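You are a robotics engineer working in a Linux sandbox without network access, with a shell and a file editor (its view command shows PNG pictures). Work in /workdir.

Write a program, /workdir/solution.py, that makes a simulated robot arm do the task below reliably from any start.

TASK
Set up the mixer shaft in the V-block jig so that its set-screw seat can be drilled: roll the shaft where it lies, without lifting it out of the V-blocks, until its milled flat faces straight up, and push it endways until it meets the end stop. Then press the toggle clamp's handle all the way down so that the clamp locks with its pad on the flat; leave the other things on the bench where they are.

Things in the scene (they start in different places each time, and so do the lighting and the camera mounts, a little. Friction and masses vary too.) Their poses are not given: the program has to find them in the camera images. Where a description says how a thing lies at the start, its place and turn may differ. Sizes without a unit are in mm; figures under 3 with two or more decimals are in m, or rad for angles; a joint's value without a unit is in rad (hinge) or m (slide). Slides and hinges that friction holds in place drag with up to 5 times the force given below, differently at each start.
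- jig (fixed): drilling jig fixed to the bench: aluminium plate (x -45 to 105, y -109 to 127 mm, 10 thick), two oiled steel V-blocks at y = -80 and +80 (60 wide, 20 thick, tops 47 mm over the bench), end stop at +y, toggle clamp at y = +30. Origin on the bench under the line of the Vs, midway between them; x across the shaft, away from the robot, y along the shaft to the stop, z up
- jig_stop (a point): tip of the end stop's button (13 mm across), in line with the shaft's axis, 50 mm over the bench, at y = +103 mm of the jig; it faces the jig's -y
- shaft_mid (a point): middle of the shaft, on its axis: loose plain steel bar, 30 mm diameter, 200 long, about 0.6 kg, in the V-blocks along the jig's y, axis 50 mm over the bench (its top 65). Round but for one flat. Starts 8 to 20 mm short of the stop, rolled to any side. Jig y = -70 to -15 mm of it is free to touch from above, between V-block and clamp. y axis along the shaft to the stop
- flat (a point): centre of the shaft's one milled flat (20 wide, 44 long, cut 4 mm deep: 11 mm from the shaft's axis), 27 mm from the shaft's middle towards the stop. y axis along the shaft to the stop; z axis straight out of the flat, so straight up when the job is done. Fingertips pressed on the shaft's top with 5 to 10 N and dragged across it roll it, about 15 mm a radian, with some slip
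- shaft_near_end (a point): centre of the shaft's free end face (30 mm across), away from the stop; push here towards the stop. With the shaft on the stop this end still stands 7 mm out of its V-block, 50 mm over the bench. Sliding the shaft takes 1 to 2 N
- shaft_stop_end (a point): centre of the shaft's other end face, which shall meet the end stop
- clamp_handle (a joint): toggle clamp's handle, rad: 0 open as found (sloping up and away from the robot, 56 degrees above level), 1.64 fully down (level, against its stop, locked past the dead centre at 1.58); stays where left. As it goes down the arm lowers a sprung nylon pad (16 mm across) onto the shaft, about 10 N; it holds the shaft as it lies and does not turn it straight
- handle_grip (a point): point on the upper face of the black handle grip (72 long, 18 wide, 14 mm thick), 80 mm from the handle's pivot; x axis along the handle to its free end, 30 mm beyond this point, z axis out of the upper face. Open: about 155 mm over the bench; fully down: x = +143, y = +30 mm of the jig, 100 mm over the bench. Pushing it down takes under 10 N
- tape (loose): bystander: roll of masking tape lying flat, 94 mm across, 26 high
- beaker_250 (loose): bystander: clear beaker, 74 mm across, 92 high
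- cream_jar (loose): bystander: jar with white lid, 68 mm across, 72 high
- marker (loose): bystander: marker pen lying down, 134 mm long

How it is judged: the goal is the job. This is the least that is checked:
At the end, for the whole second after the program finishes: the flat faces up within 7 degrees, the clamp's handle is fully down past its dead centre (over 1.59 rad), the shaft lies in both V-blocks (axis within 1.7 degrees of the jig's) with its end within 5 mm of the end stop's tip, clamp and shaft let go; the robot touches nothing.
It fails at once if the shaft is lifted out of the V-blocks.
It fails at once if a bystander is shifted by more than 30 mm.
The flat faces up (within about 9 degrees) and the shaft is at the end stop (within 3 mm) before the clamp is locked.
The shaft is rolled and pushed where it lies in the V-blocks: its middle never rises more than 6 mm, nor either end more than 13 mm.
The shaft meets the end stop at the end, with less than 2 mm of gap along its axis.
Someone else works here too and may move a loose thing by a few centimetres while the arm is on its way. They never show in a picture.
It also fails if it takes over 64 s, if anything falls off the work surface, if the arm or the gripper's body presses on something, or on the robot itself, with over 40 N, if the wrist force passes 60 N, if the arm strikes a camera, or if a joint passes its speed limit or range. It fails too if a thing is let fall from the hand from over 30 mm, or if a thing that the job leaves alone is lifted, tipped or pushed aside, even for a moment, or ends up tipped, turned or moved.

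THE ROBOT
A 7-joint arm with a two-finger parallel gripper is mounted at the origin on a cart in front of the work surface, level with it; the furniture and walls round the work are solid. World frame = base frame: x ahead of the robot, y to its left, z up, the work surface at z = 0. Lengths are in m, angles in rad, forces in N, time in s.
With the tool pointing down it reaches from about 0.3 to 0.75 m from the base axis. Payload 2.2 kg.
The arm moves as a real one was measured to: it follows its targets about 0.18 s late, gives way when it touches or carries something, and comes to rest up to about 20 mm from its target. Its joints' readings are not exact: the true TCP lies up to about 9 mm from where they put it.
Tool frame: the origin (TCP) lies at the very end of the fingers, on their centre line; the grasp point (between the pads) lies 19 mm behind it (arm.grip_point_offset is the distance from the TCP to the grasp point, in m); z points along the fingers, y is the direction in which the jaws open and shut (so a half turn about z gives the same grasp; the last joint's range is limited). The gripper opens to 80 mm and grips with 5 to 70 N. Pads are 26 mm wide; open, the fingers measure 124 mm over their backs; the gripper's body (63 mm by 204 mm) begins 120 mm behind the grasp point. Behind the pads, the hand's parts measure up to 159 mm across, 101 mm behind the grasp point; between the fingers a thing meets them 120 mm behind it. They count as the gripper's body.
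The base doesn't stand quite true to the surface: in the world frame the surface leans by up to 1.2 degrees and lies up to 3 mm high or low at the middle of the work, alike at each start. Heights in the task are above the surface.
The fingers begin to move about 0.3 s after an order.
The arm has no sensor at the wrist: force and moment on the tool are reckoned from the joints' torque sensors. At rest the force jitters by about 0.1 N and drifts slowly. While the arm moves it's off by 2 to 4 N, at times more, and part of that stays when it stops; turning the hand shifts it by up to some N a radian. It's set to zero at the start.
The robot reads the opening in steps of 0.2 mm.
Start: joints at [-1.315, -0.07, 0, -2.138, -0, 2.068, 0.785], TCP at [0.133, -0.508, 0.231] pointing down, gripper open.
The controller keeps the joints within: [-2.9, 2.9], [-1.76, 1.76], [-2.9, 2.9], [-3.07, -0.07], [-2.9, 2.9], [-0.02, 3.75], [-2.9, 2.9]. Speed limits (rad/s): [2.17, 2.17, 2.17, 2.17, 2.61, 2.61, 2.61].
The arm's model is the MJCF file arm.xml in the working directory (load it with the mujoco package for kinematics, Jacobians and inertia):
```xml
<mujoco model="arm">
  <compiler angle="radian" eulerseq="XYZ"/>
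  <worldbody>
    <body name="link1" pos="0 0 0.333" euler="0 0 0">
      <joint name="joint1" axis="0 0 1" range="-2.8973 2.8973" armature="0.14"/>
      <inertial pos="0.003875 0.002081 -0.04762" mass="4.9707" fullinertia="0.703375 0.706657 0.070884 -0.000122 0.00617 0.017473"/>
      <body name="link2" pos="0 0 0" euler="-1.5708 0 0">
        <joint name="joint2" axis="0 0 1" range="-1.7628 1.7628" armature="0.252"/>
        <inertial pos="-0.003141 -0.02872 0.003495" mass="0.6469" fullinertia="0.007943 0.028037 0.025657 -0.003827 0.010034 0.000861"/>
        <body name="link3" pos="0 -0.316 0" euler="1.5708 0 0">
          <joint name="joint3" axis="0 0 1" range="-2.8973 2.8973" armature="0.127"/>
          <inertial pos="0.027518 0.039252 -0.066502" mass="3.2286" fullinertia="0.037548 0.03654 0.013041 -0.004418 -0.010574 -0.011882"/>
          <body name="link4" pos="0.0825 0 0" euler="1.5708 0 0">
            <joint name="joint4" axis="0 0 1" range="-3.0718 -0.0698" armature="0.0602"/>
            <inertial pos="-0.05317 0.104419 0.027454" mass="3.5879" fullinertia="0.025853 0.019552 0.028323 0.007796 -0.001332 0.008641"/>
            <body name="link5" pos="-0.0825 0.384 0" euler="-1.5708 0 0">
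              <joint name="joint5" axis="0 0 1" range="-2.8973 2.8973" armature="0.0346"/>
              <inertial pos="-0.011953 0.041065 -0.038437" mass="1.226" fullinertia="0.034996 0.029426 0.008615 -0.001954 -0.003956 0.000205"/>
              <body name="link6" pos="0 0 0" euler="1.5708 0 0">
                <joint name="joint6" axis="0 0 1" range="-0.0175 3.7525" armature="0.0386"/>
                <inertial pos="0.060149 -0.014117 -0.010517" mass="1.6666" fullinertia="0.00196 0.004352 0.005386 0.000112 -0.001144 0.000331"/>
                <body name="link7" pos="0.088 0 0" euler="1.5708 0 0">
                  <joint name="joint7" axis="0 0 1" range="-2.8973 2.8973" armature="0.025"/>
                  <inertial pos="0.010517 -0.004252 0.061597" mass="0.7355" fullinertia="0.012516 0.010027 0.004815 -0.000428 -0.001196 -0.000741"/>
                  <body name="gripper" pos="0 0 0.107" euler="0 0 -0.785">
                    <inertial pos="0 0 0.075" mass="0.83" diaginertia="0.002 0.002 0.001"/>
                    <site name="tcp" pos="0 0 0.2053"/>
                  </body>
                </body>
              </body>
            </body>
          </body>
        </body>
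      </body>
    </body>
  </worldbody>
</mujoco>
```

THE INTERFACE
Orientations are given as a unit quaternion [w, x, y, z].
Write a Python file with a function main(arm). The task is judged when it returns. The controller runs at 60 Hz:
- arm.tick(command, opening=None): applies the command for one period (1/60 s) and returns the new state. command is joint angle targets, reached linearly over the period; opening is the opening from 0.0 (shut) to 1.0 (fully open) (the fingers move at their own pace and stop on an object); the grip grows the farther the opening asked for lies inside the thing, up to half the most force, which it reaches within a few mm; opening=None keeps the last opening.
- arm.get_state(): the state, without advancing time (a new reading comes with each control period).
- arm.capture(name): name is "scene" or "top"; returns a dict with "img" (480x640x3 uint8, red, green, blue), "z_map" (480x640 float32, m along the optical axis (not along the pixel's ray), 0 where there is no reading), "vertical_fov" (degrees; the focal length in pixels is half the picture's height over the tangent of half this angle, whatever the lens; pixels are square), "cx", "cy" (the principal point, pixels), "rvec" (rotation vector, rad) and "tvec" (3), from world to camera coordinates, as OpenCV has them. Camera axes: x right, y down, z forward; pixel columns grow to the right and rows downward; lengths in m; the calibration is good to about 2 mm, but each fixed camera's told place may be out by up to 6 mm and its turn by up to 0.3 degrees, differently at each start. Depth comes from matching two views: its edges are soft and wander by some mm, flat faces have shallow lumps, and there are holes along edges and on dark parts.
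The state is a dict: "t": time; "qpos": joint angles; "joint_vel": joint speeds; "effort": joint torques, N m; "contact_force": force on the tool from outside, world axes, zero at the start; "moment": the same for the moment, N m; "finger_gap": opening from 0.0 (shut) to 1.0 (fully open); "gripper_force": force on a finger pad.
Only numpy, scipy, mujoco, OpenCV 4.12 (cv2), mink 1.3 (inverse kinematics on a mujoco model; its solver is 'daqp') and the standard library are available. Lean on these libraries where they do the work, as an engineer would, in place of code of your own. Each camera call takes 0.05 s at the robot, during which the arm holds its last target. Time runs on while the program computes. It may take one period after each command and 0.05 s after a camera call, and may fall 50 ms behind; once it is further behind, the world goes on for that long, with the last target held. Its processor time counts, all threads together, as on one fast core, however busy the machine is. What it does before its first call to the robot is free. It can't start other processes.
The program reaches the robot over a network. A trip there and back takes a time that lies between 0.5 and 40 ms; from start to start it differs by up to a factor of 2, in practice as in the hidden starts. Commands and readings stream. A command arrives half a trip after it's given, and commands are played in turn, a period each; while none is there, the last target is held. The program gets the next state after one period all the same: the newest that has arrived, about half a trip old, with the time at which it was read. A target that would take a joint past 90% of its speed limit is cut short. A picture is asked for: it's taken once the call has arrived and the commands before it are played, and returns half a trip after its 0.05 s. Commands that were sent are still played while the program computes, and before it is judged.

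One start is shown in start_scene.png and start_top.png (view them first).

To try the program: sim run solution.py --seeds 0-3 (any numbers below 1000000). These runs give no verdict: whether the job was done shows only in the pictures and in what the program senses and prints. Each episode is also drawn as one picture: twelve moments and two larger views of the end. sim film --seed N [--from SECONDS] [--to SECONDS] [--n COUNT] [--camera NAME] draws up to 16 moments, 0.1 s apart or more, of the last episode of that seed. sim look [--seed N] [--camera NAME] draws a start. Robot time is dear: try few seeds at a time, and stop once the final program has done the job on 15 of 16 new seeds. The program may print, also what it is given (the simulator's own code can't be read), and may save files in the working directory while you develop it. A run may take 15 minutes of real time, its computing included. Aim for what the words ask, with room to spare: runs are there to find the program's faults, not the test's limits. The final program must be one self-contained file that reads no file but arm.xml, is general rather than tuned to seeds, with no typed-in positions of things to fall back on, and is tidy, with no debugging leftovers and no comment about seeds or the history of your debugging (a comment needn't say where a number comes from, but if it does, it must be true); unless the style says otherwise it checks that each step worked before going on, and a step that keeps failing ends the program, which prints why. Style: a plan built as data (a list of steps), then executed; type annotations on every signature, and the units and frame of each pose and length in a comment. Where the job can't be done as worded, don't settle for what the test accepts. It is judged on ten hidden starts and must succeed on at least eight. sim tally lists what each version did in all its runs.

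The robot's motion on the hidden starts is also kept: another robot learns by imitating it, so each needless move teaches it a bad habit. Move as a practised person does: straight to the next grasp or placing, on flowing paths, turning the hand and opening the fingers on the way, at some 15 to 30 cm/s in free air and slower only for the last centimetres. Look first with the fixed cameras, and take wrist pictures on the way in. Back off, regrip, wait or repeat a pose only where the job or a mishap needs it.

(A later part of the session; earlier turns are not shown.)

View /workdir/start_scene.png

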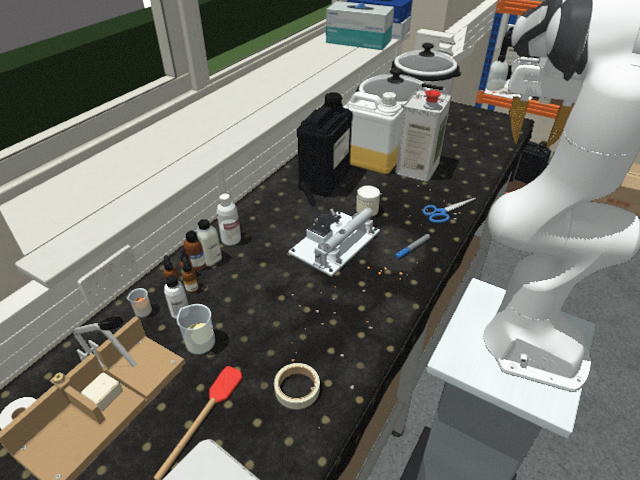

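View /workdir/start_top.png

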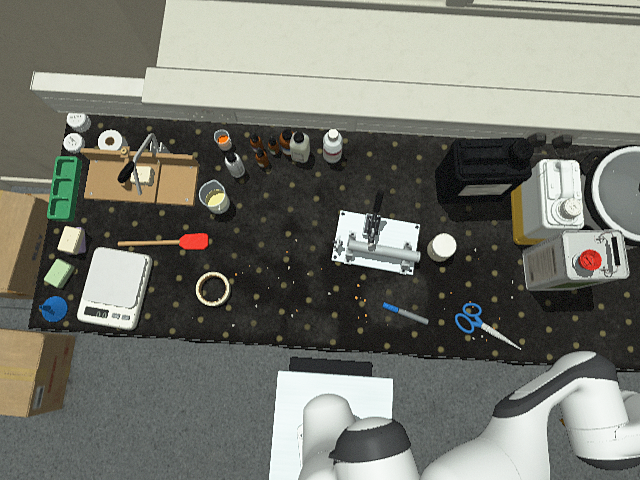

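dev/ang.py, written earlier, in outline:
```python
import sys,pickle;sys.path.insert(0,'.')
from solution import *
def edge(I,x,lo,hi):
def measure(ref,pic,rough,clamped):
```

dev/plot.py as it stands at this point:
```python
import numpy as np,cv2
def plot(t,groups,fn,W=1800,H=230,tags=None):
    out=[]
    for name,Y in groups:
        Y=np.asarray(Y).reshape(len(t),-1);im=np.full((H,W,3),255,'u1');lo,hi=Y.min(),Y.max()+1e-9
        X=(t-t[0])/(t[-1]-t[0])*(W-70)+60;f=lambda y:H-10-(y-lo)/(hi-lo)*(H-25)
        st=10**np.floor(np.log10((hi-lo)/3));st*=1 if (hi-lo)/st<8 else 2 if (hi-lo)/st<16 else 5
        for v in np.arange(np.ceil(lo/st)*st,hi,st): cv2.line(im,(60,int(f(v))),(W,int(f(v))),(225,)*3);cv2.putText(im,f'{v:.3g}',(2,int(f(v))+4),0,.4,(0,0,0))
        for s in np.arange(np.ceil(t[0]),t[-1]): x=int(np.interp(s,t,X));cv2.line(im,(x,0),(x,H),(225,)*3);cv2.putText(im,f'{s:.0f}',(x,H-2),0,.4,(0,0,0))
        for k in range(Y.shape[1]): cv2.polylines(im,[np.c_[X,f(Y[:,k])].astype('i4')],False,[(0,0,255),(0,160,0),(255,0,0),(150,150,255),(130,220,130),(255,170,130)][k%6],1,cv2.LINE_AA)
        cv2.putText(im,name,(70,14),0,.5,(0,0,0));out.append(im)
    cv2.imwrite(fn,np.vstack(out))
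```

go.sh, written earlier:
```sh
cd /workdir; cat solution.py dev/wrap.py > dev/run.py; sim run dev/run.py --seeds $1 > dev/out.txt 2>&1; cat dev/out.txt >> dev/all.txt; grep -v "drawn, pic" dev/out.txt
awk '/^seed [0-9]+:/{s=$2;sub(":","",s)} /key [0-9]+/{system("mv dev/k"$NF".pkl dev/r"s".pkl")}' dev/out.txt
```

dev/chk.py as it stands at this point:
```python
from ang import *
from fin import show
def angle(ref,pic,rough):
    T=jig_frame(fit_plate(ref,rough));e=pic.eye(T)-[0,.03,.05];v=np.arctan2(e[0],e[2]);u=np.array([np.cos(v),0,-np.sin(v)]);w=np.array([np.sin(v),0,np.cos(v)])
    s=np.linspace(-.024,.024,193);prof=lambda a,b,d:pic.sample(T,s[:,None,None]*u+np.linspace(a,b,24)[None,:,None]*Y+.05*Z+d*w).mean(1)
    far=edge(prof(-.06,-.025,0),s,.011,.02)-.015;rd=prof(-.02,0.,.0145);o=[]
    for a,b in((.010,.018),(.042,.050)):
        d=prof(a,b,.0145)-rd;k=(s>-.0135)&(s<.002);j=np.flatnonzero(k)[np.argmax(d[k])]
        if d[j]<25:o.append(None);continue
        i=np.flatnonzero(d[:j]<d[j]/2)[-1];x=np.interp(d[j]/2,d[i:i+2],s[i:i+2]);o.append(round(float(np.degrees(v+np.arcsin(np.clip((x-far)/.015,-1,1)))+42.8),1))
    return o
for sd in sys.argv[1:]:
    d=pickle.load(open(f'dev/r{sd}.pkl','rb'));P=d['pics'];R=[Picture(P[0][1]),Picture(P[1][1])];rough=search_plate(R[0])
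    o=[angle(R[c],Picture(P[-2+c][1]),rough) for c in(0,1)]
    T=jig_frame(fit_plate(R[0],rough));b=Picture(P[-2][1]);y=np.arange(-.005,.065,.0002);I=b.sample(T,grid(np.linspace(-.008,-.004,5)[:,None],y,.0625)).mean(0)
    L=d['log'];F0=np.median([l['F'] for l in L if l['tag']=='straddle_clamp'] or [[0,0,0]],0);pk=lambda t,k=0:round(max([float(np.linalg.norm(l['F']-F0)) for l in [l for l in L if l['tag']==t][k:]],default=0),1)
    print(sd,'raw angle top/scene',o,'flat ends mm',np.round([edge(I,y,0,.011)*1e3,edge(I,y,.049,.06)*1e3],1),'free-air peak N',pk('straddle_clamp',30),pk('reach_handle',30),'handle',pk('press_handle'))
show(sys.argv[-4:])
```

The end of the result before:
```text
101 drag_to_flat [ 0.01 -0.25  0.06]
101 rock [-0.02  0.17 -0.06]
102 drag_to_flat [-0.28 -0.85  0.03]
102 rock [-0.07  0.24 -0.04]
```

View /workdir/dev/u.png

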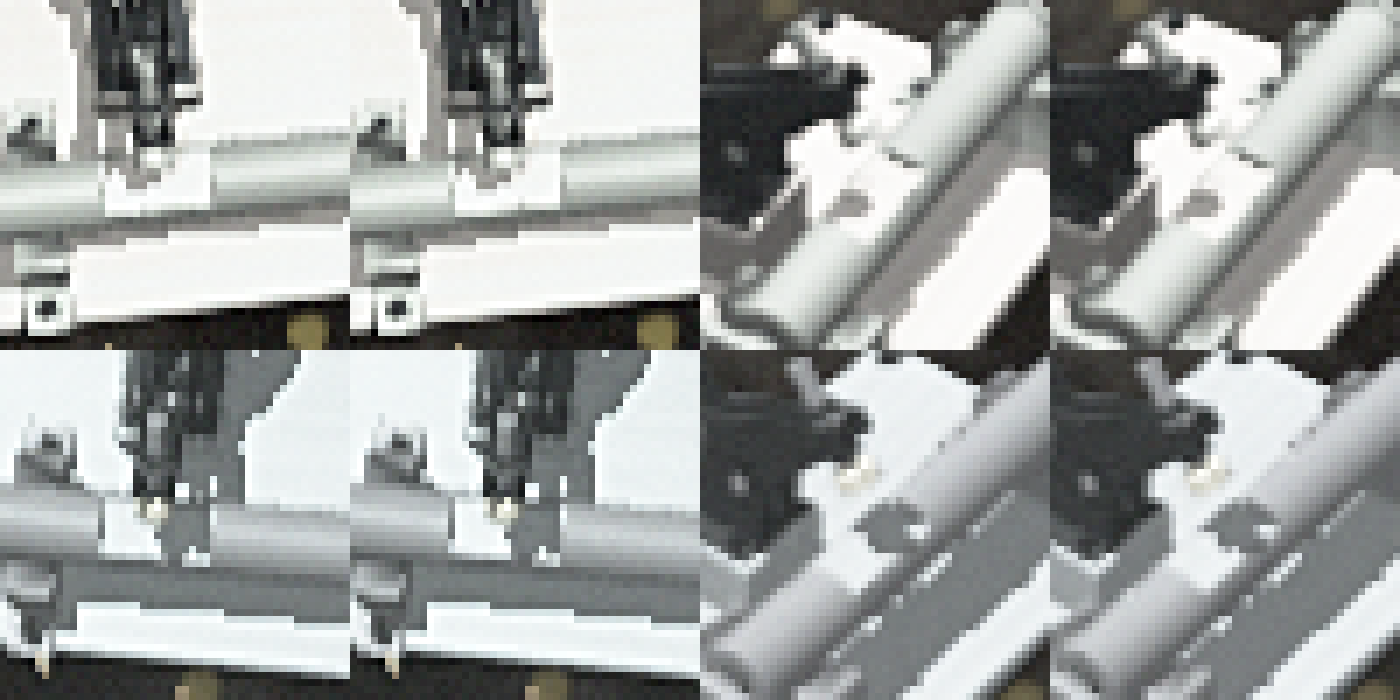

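```bash
cd /workdir; md5sum solution.py; bash dev/go.sh 104-107 | grep -vE "correct|look|reach_|straddle|printed|key|withdraw"; python dev/chk.py 104 105 106 107
```

View /workdir/dev/u.png

```text
a5192b35421ce8bb386fdaa7beb077df  solution.py
seed 104: ran (20.92 s, 0.38 s of it while the program computed)
  peaks (forces smoothed over 0.04 s; joint_speed as a share of its limit): {'wrist_N': 15.5, 'joint_speed': 0.62}
    push_to_stop t=4.5 at [ -1.5 -99.8  51.1] F=[-2.3 -5.6  1.5] dir -1.0 depth 13.7 crest 65.0
    touch_down t=7.2 at [11.2 18.5 62.8] F=[-3.1 -1.6  5.6] dir -1.0 depth 1.4 crest 65.0
    drag_to_flat t=8.3 at [-9.6 19.7 63.9] F=[4.1 0.4 8.4] dir -1.0 depth 0.0 crest 65.0
    touch_down t=9.4 at [11.  17.1 64.2] F=[-2.3 -1.6  6.4] dir -1.0 depth 0.1 crest 65.0
    drag_to_flat t=10.2 at [-3.3 18.6 63.2] F=[ 4.3 -1.1  8.4] dir -1.0 depth 0.8 crest 65.0
    touch_down t=11.3 at [ 2.7 17.1 61.2] F=[-2.3 -0.3  5.6] dir -1.0 depth 3.2 crest 65.0
    drag_to_flat t=12.2 at [-0.  17.6 60.5] F=[ 5.4 -0.6 11.5] dir -1.0 depth 3.2 crest 65.0
    drag_to_flat t=13.4 at [ 1.6 17.5 60.7] F=[-6.  -2.2 12.8] dir -1.0 depth 2.8 crest 65.0
    press_handle t=17.2 at [146.   30.5  99.1] F=[-4.2  1.  11.6] dir -1.0 depth 4.7 crest 65.0
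    Done: shaft on the stop, flat up, clamp locked
seed 105: ran (21.21 s, 0.32 s of it while the program computed)
  peaks (forces smoothed over 0.04 s; joint_speed as a share of its limit): {'wrist_N': 15.78, 'joint_speed': 0.64}
    push_to_stop t=4.8 at [ -2.2 -99.2  53.5] F=[-3.5 -9.1  0.8] dir -1.0 depth 11.4 crest 65.0
    touch_down t=7.4 at [11.  18.9 66.7] F=[-5.3 -3.9  5.2] dir -1.0 depth -2.4 crest 65.0
    drag_to_flat t=8.5 at [-9.8 20.2 64.3] F=[ 0.8 -2.1  7.1] dir -1.0 depth 0.1 crest 65.4
    touch_down t=9.6 at [11.  17.2 64.4] F=[-3.  -2.7  5.6] dir -1.0 depth 0.4 crest 65.4
    drag_to_flat t=10.6 at [-9.8 18.6 63.4] F=[-0.1 -4.5  8.4] dir -1.0 depth 0.9 crest 65.3
    touch_down t=11.8 at [ 2.5 17.6 61.4] F=[-4.6 -4.   7.1] dir -1.0 depth 3.1 crest 65.3
    drag_to_flat t=12.5 at [ 1.  17.9 60.7] F=[ 3.9 -4.4 11.1] dir -1.0 depth 3.3 crest 65.3
    drag_to_flat t=13.5 at [ 2.7 17.8 60.8] F=[-7.2 -6.4 14.1] dir -1.0 depth 2.9 crest 65.3
    press_handle t=17.5 at [147.5  30.2  97.8] F=[-8.1 -2.9 11.1] dir -1.0 depth 7.3 crest 65.3
    Done: shaft on the stop, flat up, clamp locked
seed 106: ran (18.62 s, 0.42 s of it while the program computed)
  peaks (forces smoothed over 0.04 s; joint_speed as a share of its limit): {'wrist_N': 16.5, 'joint_speed': 0.53}
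    push_to_stop t=4.6 at [   0.3 -100.1   49.9] F=[-2.6 -9.   0.4] dir -1.0 depth 15.1 crest 65.0
    touch_down t=7.3 at [11.  18.3 63.3] F=[-4.2 -1.9  7.2] dir -1.0 depth 0.9 crest 65.0
    drag_to_flat t=8.3 at [-9.9 19.1 63.3] F=[ 1.6 -1.9  8.7] dir -1.0 depth 0.8 crest 65.1
    touch_down t=9.4 at [ 2.4 17.1 61.2] F=[-4.  -2.7  8.3] dir -1.0 depth 2.9 crest 65.1
    drag_to_flat t=10.0 at [-0.8 17.6 60.6] F=[ 4.3 -3.5 10.5] dir -1.0 depth 3.4 crest 65.1
    drag_to_flat t=11.0 at [ 0.9 17.8 60.5] F=[-7.  -7.7 13.5] dir -1.0 depth 3.0 crest 65.1
    press_handle t=14.9 at [149.1  30.   97.8] F=[-4.8 -2.1 13.5] dir -1.0 depth 7.9 crest 65.1
    Done: shaft on the stop, flat up, clamp locked
seed 107: ran (16.35 s, 0.34 s of it while the program computed)
  peaks (forces smoothed over 0.04 s; joint_speed as a share of its limit): {'wrist_N': 13.88, 'joint_speed': 0.49}
    push_to_stop t=5.0 at [   1.2 -100.4   48.6] F=[ 1.8 -4.2 -1.1] dir 1.0 depth 16.5 crest 65.0
    touch_down t=7.7 at [-9.7 18.1 63.8] F=[1.3 2.2 5. ] dir 1.0 depth 0.5 crest 65.0
    drag_to_flat t=8.8 at [ 5.4 18.8 61.1] F=[-3.  -0.3 11.1] dir 1.0 depth 2.9 crest 65.4
    press_handle t=12.6 at [147.   29.8  99. ] F=[-1.4  3.5 11.5] dir 1.0 depth 5.4 crest 65.4
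    Done: shaft on the stop, flat up, clamp locked
4 run
104 raw angle top/scene [[-5.2, -3.1], [-19.7, -20.5]] flat ends mm [ 9.3 52.3] free-air peak N 1.5 1.7 handle 11.6
105 raw angle top/scene [[-7.4, -0.7], [5.1, 1.4]] flat ends mm [ 7.6 50.8] free-air peak N 1.6 3.0 handle 11.9
Traceback (most recent call last):
  File "/workdir/dev/chk.py", line 14, in <module>
    o=[angle(R[c],Picture(P[-2+c][1]),rough) for c in(0,1)]
       ~~~~~^^^^^^^^^^^^^^^^^^^^^^^^^^^^^^^^
  File "/workdir/dev/chk.py", line 10, in angle
    i=np.flatnonzero(d[:j]<d[j]/2)[-1];x=np.interp(d[j]/2,d[i:i+2],s[i:i+2]);o.append(round(float(np.degrees(v+np.arcsin(np.clip((x-far)/.015,-1,1)))+42.8),1))
      ~~~~~~~~~~~~~~~~~~~~~~~~~~~~^^^^
IndexError: index -1 is out of bounds for axis 0 with size 0
```

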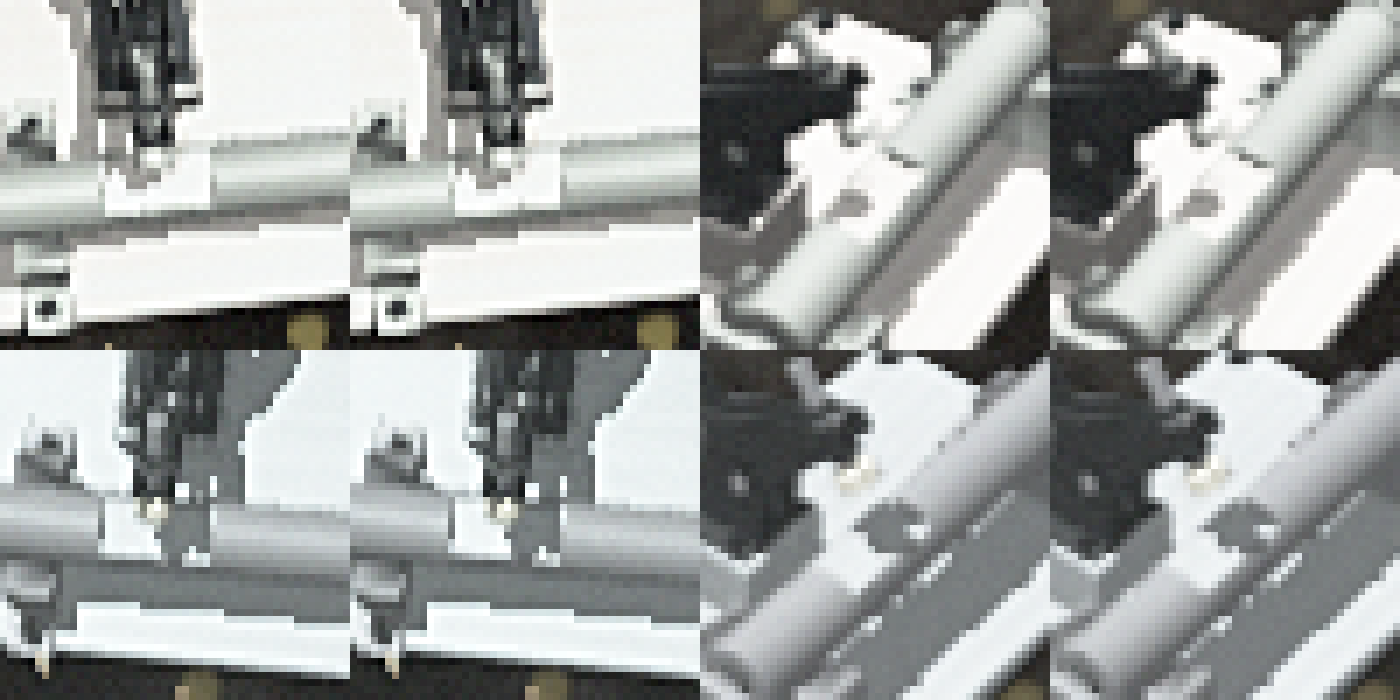

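```bash
cd /workdir; sed -i 's/if d\[j\]<25:/if d[j]<25 or not (d[:j]<d[j]\/2).any():/' dev/chk.py; python dev/chk.py 104 105 106 107
```

View /workdir/dev/u.png

```text
104 raw angle top/scene [[-5.2, -3.1], [-19.7, -20.5]] flat ends mm [ 9.3 52.3] free-air peak N 1.5 1.7 handle 11.6
105 raw angle top/scene [[-7.4, -0.7], [5.1, 1.4]] flat ends mm [ 7.6 50.8] free-air peak N 1.6 3.0 handle 11.9
106 raw angle top/scene [[None, None], [None, None]] flat ends mm [ 7.  50.5] free-air peak N 1.9 2.5 handle 12.9
107 raw angle top/scene [[-5.4, -5.6], [-3.1, -2.4]] flat ends mm [ 8.3 52.4] free-air peak N 1.9 1.8 handle 12.1
```

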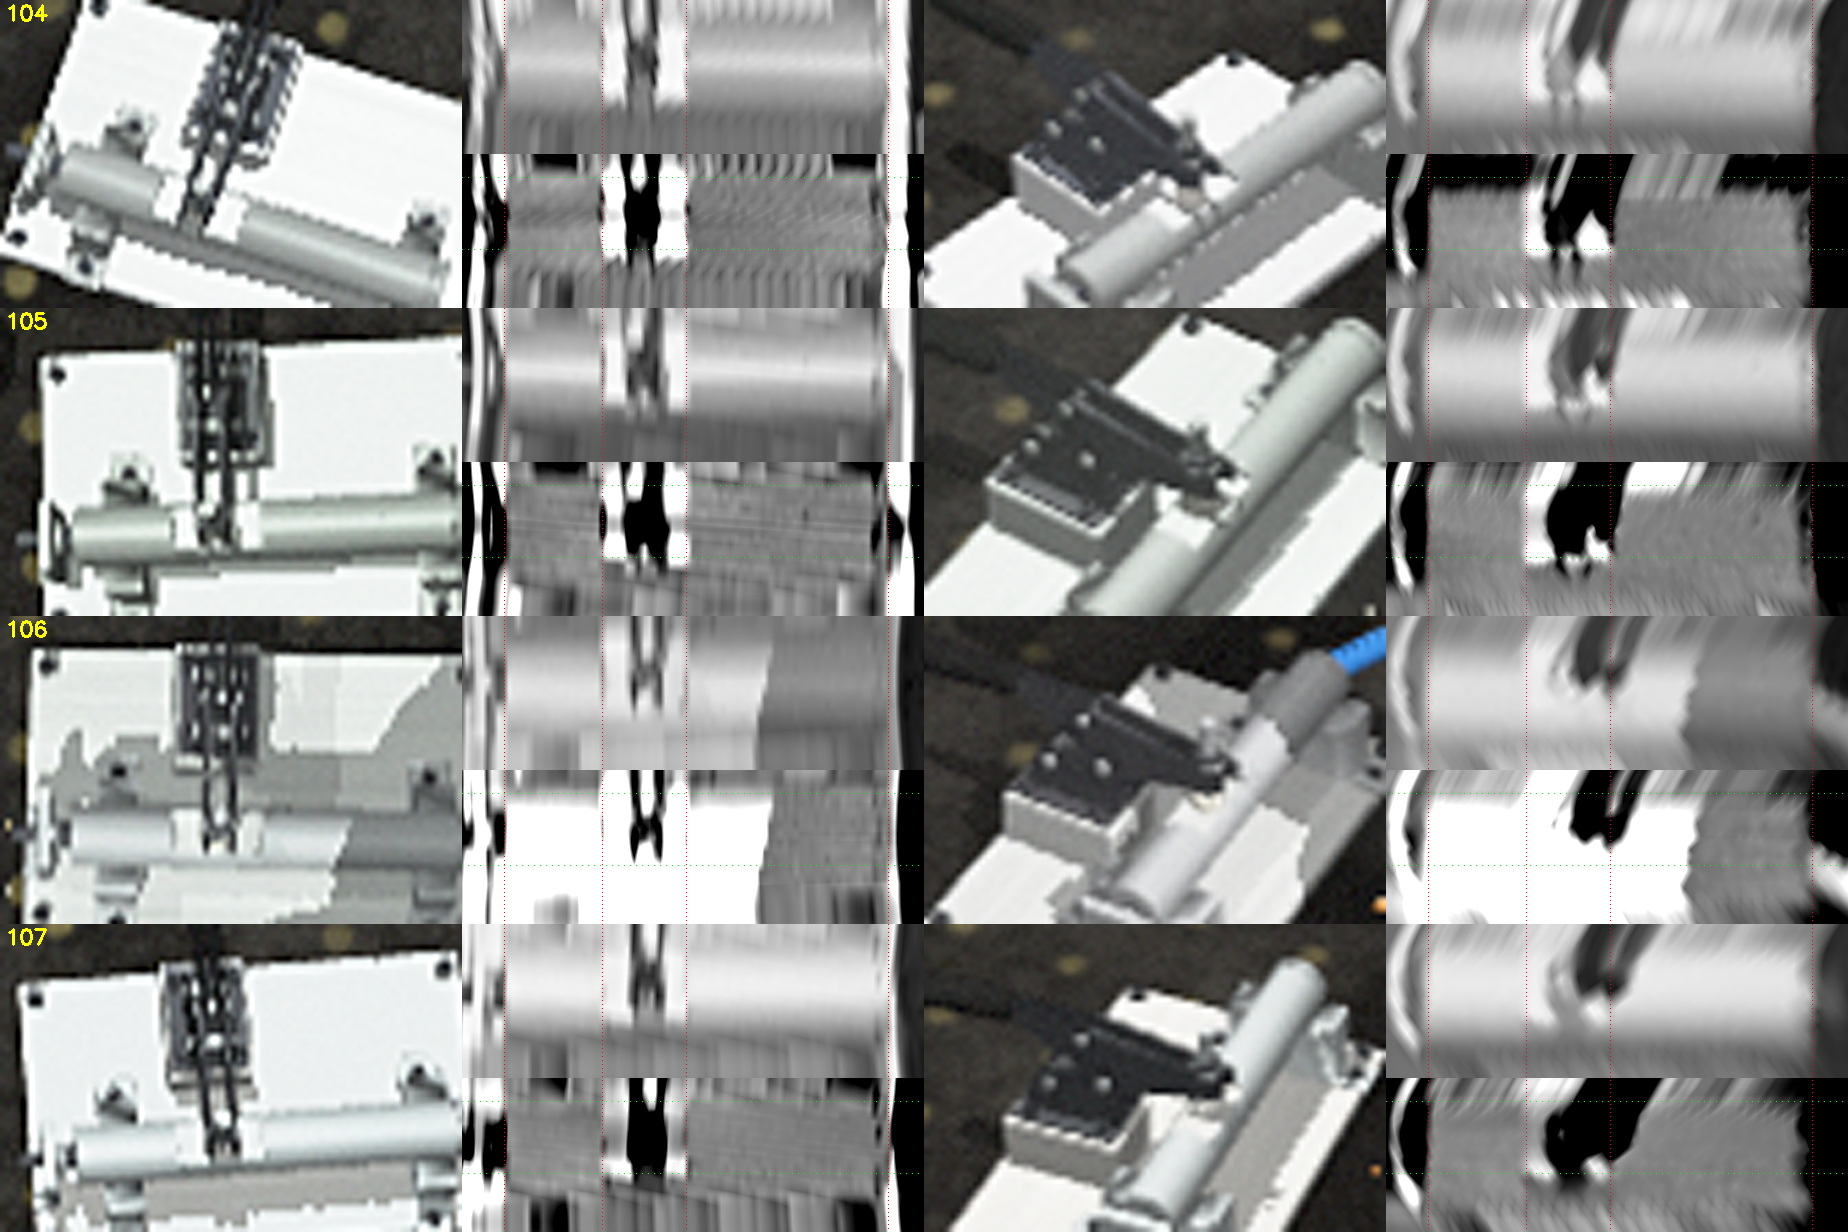

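```bash
cd /workdir; cp dev/r106.pkl dev/r103.pkl dev/keep/; cat > dev/e4.py <<'E'

_bp=build_plan
def build_plan(job):
    p=_bp(job);return p[:4]+[Step('pic',lambda:[job.arm.capture(c) for c in('top','scene')])]+p[4:]
E
sed 's/e3.py/e4.py/' dev/go3.sh > dev/go4.sh; bash dev/go4.sh 103,106 | grep -vE "look|reach_|straddle|printed|key|withdraw"; python dev/chk.py 103 106
cat > dev/gap.py <<'E'
import sys,pickle;sys.path.insert(0,'.')
from ang import *
from plot import plot
G=[];y=np.arange(.075,.12,.0002)
for sd in sys.argv[1:]:
    P=pickle.load(open(f'dev/r{sd}.pkl','rb'))['pics'];R=[Picture(P[0][1]),Picture(P[1][1])];a=fit_plate(R[0],search_plate(R[0]));T=[jig_frame(a),jig_frame(fit_plate(R[1],a))]
    for c in(0,1):
        th=np.radians(np.linspace(-60,10,15))[:,None]
        G.append((f'{sd} {c}',np.array([Picture(P[k+c][1]).sample(T[c],grid(.015*np.sin(th),y,.05+.015*np.cos(th))).mean(0) for k in(0,3,len(P)-2)]).T))
plot(y*1e3,G,'dev/p.png',H=300)
E
python dev/gap.py 103 106
```

View /workdir/dev/p.png

```text
seed 103: ran (18.46 s, 0.27 s of it while the program computed)
  peaks (forces smoothed over 0.04 s; joint_speed as a share of its limit): {'wrist_N': 17.69, 'joint_speed': 0.55}
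    correct [ 1.8  6.1 -2.2]
    correct [-0.7  2.8  2.4]
    push_to_stop t=4.7 at [ -0.2 -99.4  52.6] F=[-2.1 -4.   0. ] dir 1.0 depth 12.4 crest 65.0
    touch_down t=7.5 at [-10.   18.3  62.4] F=[-1.8  1.8  5.4] dir 1.0 depth 1.7 crest 65.0
    correct [-0.5  0.   1.7]
    drag_to_flat t=8.5 at [ 9.8 19.3 64.8] F=[-5.1 -0.8  7.1] dir 1.0 depth -0.0 crest 65.8
    touch_down t=9.7 at [-10.2  16.9  63.9] F=[-3.7  2.6  4.3] dir 1.0 depth 1.3 crest 65.8
    drag_to_flat t=10.8 at [ 3.7 17.3 61.2] F=[-7.4 -1.9 11.9] dir 1.0 depth 3.1 crest 65.8
    press_handle t=14.8 at [150.3  31.   97. ] F=[-5.4  2.5 13.8] dir 1.0 depth 10.3 crest 65.8
    Done: shaft on the stop, flat up, clamp locked
seed 106: ran (18.6 s, 0.12 s of it while the program computed)
  peaks (forces smoothed over 0.04 s; joint_speed as a share of its limit): {'wrist_N': 16.5, 'joint_speed': 0.53}
    correct [ 1.5  2.1 -0.6]
    correct [-0.5  1.3  1. ]
    push_to_stop t=4.2 at [   0.1 -100.1   50. ] F=[-2.3 -7.8 -0.9] dir -1.0 depth 15.1 crest 65.0
    touch_down t=7.0 at [11.  18.3 63.4] F=[-3.2 -3.   7.1] dir -1.0 depth 0.7 crest 65.0
    correct [-0.3  0.   0.7]
    drag_to_flat t=8.0 at [-9.3 19.1 63.4] F=[ 1.5 -1.8  7.5] dir -1.0 depth 0.8 crest 65.1
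    touch_down t=9.1 at [ 2.3 17.2 61.3] F=[-4.9 -3.6  7.3] dir -1.0 depth 3.0 crest 65.1
    drag_to_flat t=9.9 at [-2.  17.7 60.4] F=[ 4.6 -3.2 11.4] dir -1.0 depth 3.5 crest 65.1
    drag_to_flat t=11.0 at [ 0.3 17.9 60.5] F=[-6.9 -7.6 13.6] dir -1.0 depth 3.1 crest 65.1
    press_handle t=14.9 at [149.   30.   97.8] F=[-4.7 -2.1 13.5] dir -1.0 depth 8.0 crest 65.1
    Done: shaft on the stop, flat up, clamp locked
2 run
103 raw angle top/scene [[-6.6, -8.1], [2.3, 3.1]] flat ends mm [ 8.8 50.9] free-air peak N 2.0 2.1 handle 14.7
106 raw angle top/scene [[None, None], [None, None]] flat ends mm [ 9.8 50.5] free-air peak N 2.2 2.4 handle 12.8
Traceback (most recent call last):
  File "/workdir/dev/chk.py", line 18, in <module>
    show(sys.argv[-4:])
    ~~~~^^^^^^^^^^^^^^^
  File "/workdir/dev/fin.py", line 6, in show
    P=pickle.load(open(f'dev/r{sd}.pkl','rb'))['pics'];top,sc=Picture(P[0][1]),Picture(P[1][1]);rough=search_plate(top);row=[]
                  ~~~~^^^^^^^^^^^^^^^^^^^^^^^
FileNotFoundError: [Errno 2] No such file or directory: 'dev/rdev/chk.py.pkl'
```

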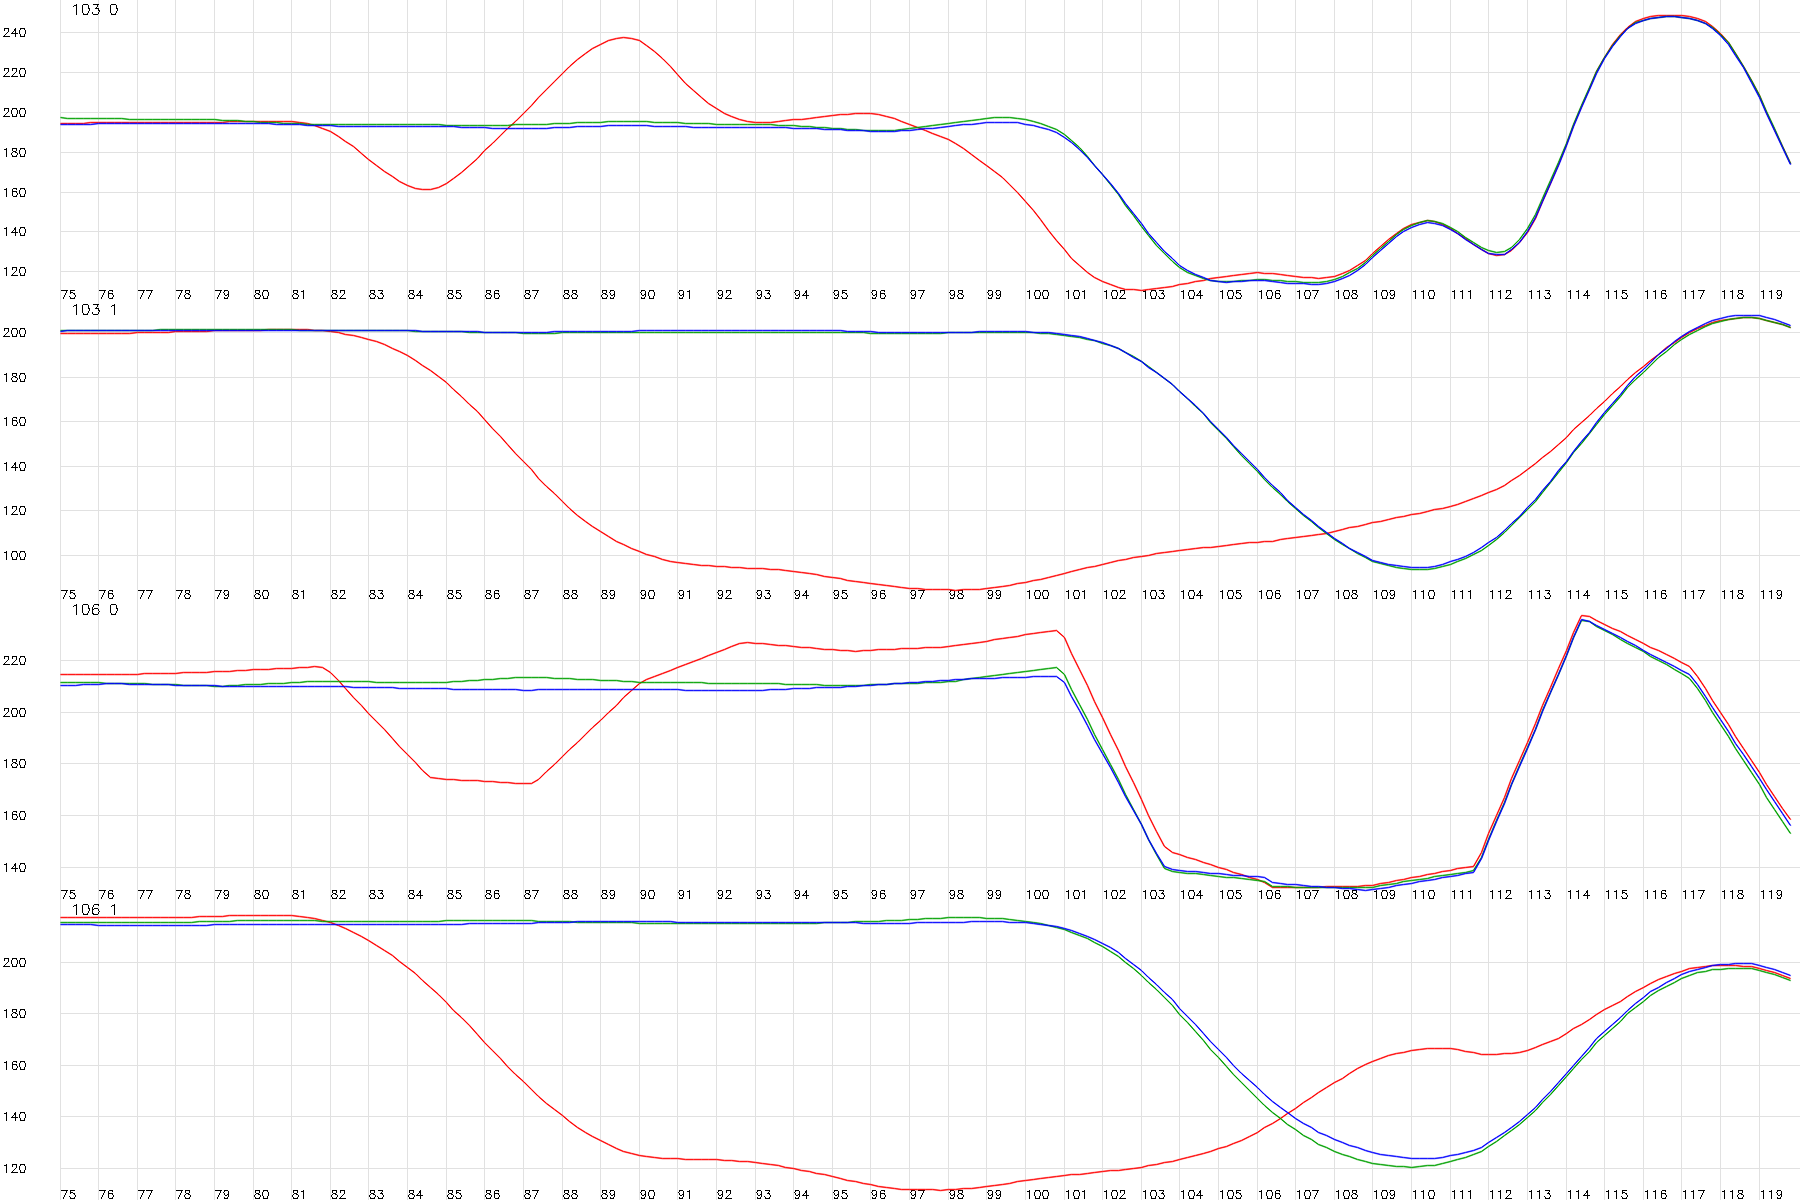

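```bash
cd /workdir; bash dev/go.sh 108-111 | grep -vE "correct|look|reach_|straddle|printed|key|withdraw"; python dev/chk.py 108 109 110 111
```

View /workdir/dev/u.png

```text
seed 108: ran (18.34 s, 0.3 s of it while the program computed)
  peaks (forces smoothed over 0.04 s; joint_speed as a share of its limit): {'wrist_N': 16.19, 'joint_speed': 0.54}
    push_to_stop t=4.6 at [ -0.  -99.6  51.5] F=[-0.5 -7.2 -0.1] dir 1.0 depth 13.5 crest 65.0
    touch_down t=7.2 at [-9.9 18.6 65.5] F=[-1.9 -2.6  5.9] dir 1.0 depth -1.3 crest 65.0
    drag_to_flat t=7.9 at [ 3.7 19.5 63.5] F=[-3.8 -3.4  4.6] dir 1.0 depth 0.9 crest 65.1
    touch_down t=9.2 at [-1.7 16.9 61.7] F=[-2.2 -2.7  4.6] dir 1.0 depth 2.9 crest 65.1
    drag_to_flat t=9.7 at [ 0.3 17.2 60.5] F=[-6.6 -5.3 11.1] dir 1.0 depth 3.3 crest 65.1
    drag_to_flat t=10.7 at [-1.1 17.3 60.2] F=[ 4.7 -5.6 11.4] dir 1.0 depth 3.5 crest 65.1
    press_handle t=14.6 at [147.6  30.4  98.2] F=[-3.2 -3.9 10.4] dir 1.0 depth 6.6 crest 65.1
    Done: shaft on the stop, flat up, clamp locked
seed 109: ran (21.41 s, 0.26 s of it while the program computed)
  peaks (forces smoothed over 0.04 s; joint_speed as a share of its limit): {'wrist_N': 14.73, 'joint_speed': 0.57}
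    push_to_stop t=4.9 at [ -1.2 -99.4  52.9] F=[ -3.5 -10.1   3.1] dir -1.0 depth 11.8 crest 65.0
    touch_down t=7.6 at [11.1 18.3 64.6] F=[-1.6 -2.4  5.4] dir -1.0 depth -0.4 crest 65.0
    drag_to_flat t=8.7 at [-10.   19.6  64. ] F=[ 2.8 -4.2  6.4] dir -1.0 depth 0.2 crest 65.1
    touch_down t=9.8 at [10.9 16.8 64.3] F=[-1.3 -1.9  5.9] dir -1.0 depth 0.1 crest 65.1
    drag_to_flat t=10.8 at [-9.1 18.6 63.1] F=[ 2.3 -4.4  8.6] dir -1.0 depth 0.9 crest 65.1
    touch_down t=12.0 at [ 2.7 17.4 61.3] F=[ 0.3 -3.7  6.2] dir -1.0 depth 3.2 crest 65.1
    drag_to_flat t=12.7 at [ 0.5 17.9 60.6] F=[ 6.7 -4.9 12.3] dir -1.0 depth 3.2 crest 65.1
    drag_to_flat t=13.8 at [ 1.8 17.8 60.6] F=[-4.7 -6.8 14.1] dir -1.0 depth 2.9 crest 65.1
    press_handle t=17.7 at [146.9  30.6  99. ] F=[-4.6 -3.1 11.9] dir -1.0 depth 5.5 crest 65.1
    Done: shaft on the stop, flat up, clamp locked
seed 110: ran (17.85 s, 0.29 s of it while the program computed)
  peaks (forces smoothed over 0.04 s; joint_speed as a share of its limit): {'wrist_N': 16.74, 'joint_speed': 0.49}
    push_to_stop t=4.4 at [  1.  -99.9  50.8] F=[-1.1 -2.   0.8] dir 1.0 depth 14.2 crest 65.0
    touch_down t=7.2 at [-9.9 18.2 61.2] F=[-1.4  3.2  5.9] dir 1.0 depth 3.1 crest 65.0
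    drag_to_flat t=8.3 at [ 9.6 19.4 64.3] F=[-2.9  1.   8.2] dir 1.0 depth 0.1 crest 65.4
    touch_down t=9.5 at [-10.4  16.8  63. ] F=[-1.3  3.2  6.3] dir 1.0 depth 1.8 crest 65.4
    drag_to_flat t=10.2 at [-2.7 17.4 60.8] F=[-5.4  0.2 10.7] dir 1.0 depth 3.4 crest 65.4
    press_handle t=14.1 at [145.9  30.9  98.8] F=[-4.8  4.1 12.6] dir 1.0 depth 5.5 crest 65.4
    Done: shaft on the stop, flat up, clamp locked
seed 111: ran (18.22 s, 0.33 s of it while the program computed)
  peaks (forces smoothed over 0.04 s; joint_speed as a share of its limit): {'wrist_N': 15.46, 'joint_speed': 0.54}
    push_to_stop t=4.7 at [   0.9 -100.3   49. ] F=[-1.8 -5.   0.1] dir 1.0 depth 16.0 crest 65.0
    touch_down t=7.5 at [-10.   18.4  61.5] F=[-3.2  0.9  6.3] dir 1.0 depth 2.7 crest 65.0
    drag_to_flat t=8.1 at [ 1.7 19.1 64. ] F=[-4.1  0.3  5.4] dir 1.0 depth 0.9 crest 65.7
    touch_down t=9.2 at [-2.1 17.  61.5] F=[-3.7  0.   8.7] dir 1.0 depth 3.3 crest 65.7
    drag_to_flat t=9.7 at [-0.4 17.4 61.2] F=[-7.6 -2.6 11.7] dir 1.0 depth 3.2 crest 65.7
    drag_to_flat t=10.7 at [-2.6 17.4 61. ] F=[ 3.7 -0.1 10.9] dir 1.0 depth 3.6 crest 65.7
    press_handle t=14.5 at [147.1  30.1  99.1] F=[-5.1  2.1 11.3] dir 1.0 depth 6.2 crest 65.7
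    Done: shaft on the stop, flat up, clamp locked
4 run
108 raw angle top/scene [[-5.6, -5.2], [-18.6, -17.3]] flat ends mm [ 7.9 50.4] free-air peak N 1.7 2.2 handle 11.5
109 raw angle top/scene [[-5.0, -4.4], [-19.9, -19.5]] flat ends mm [ 7.2 51.5] free-air peak N 1.5 1.8 handle 12.9
110 raw angle top/scene [[None, 1.9], [None, -26.0]] flat ends mm [ 8.1 49.6] free-air peak N 1.7 2.2 handle 13.1
111 raw angle top/scene [[-3.2, -3.8], [-13.6, -11.7]] flat ends mm [ 8.7 52. ] free-air peak N 2.6 2.2 handle 11.4
```

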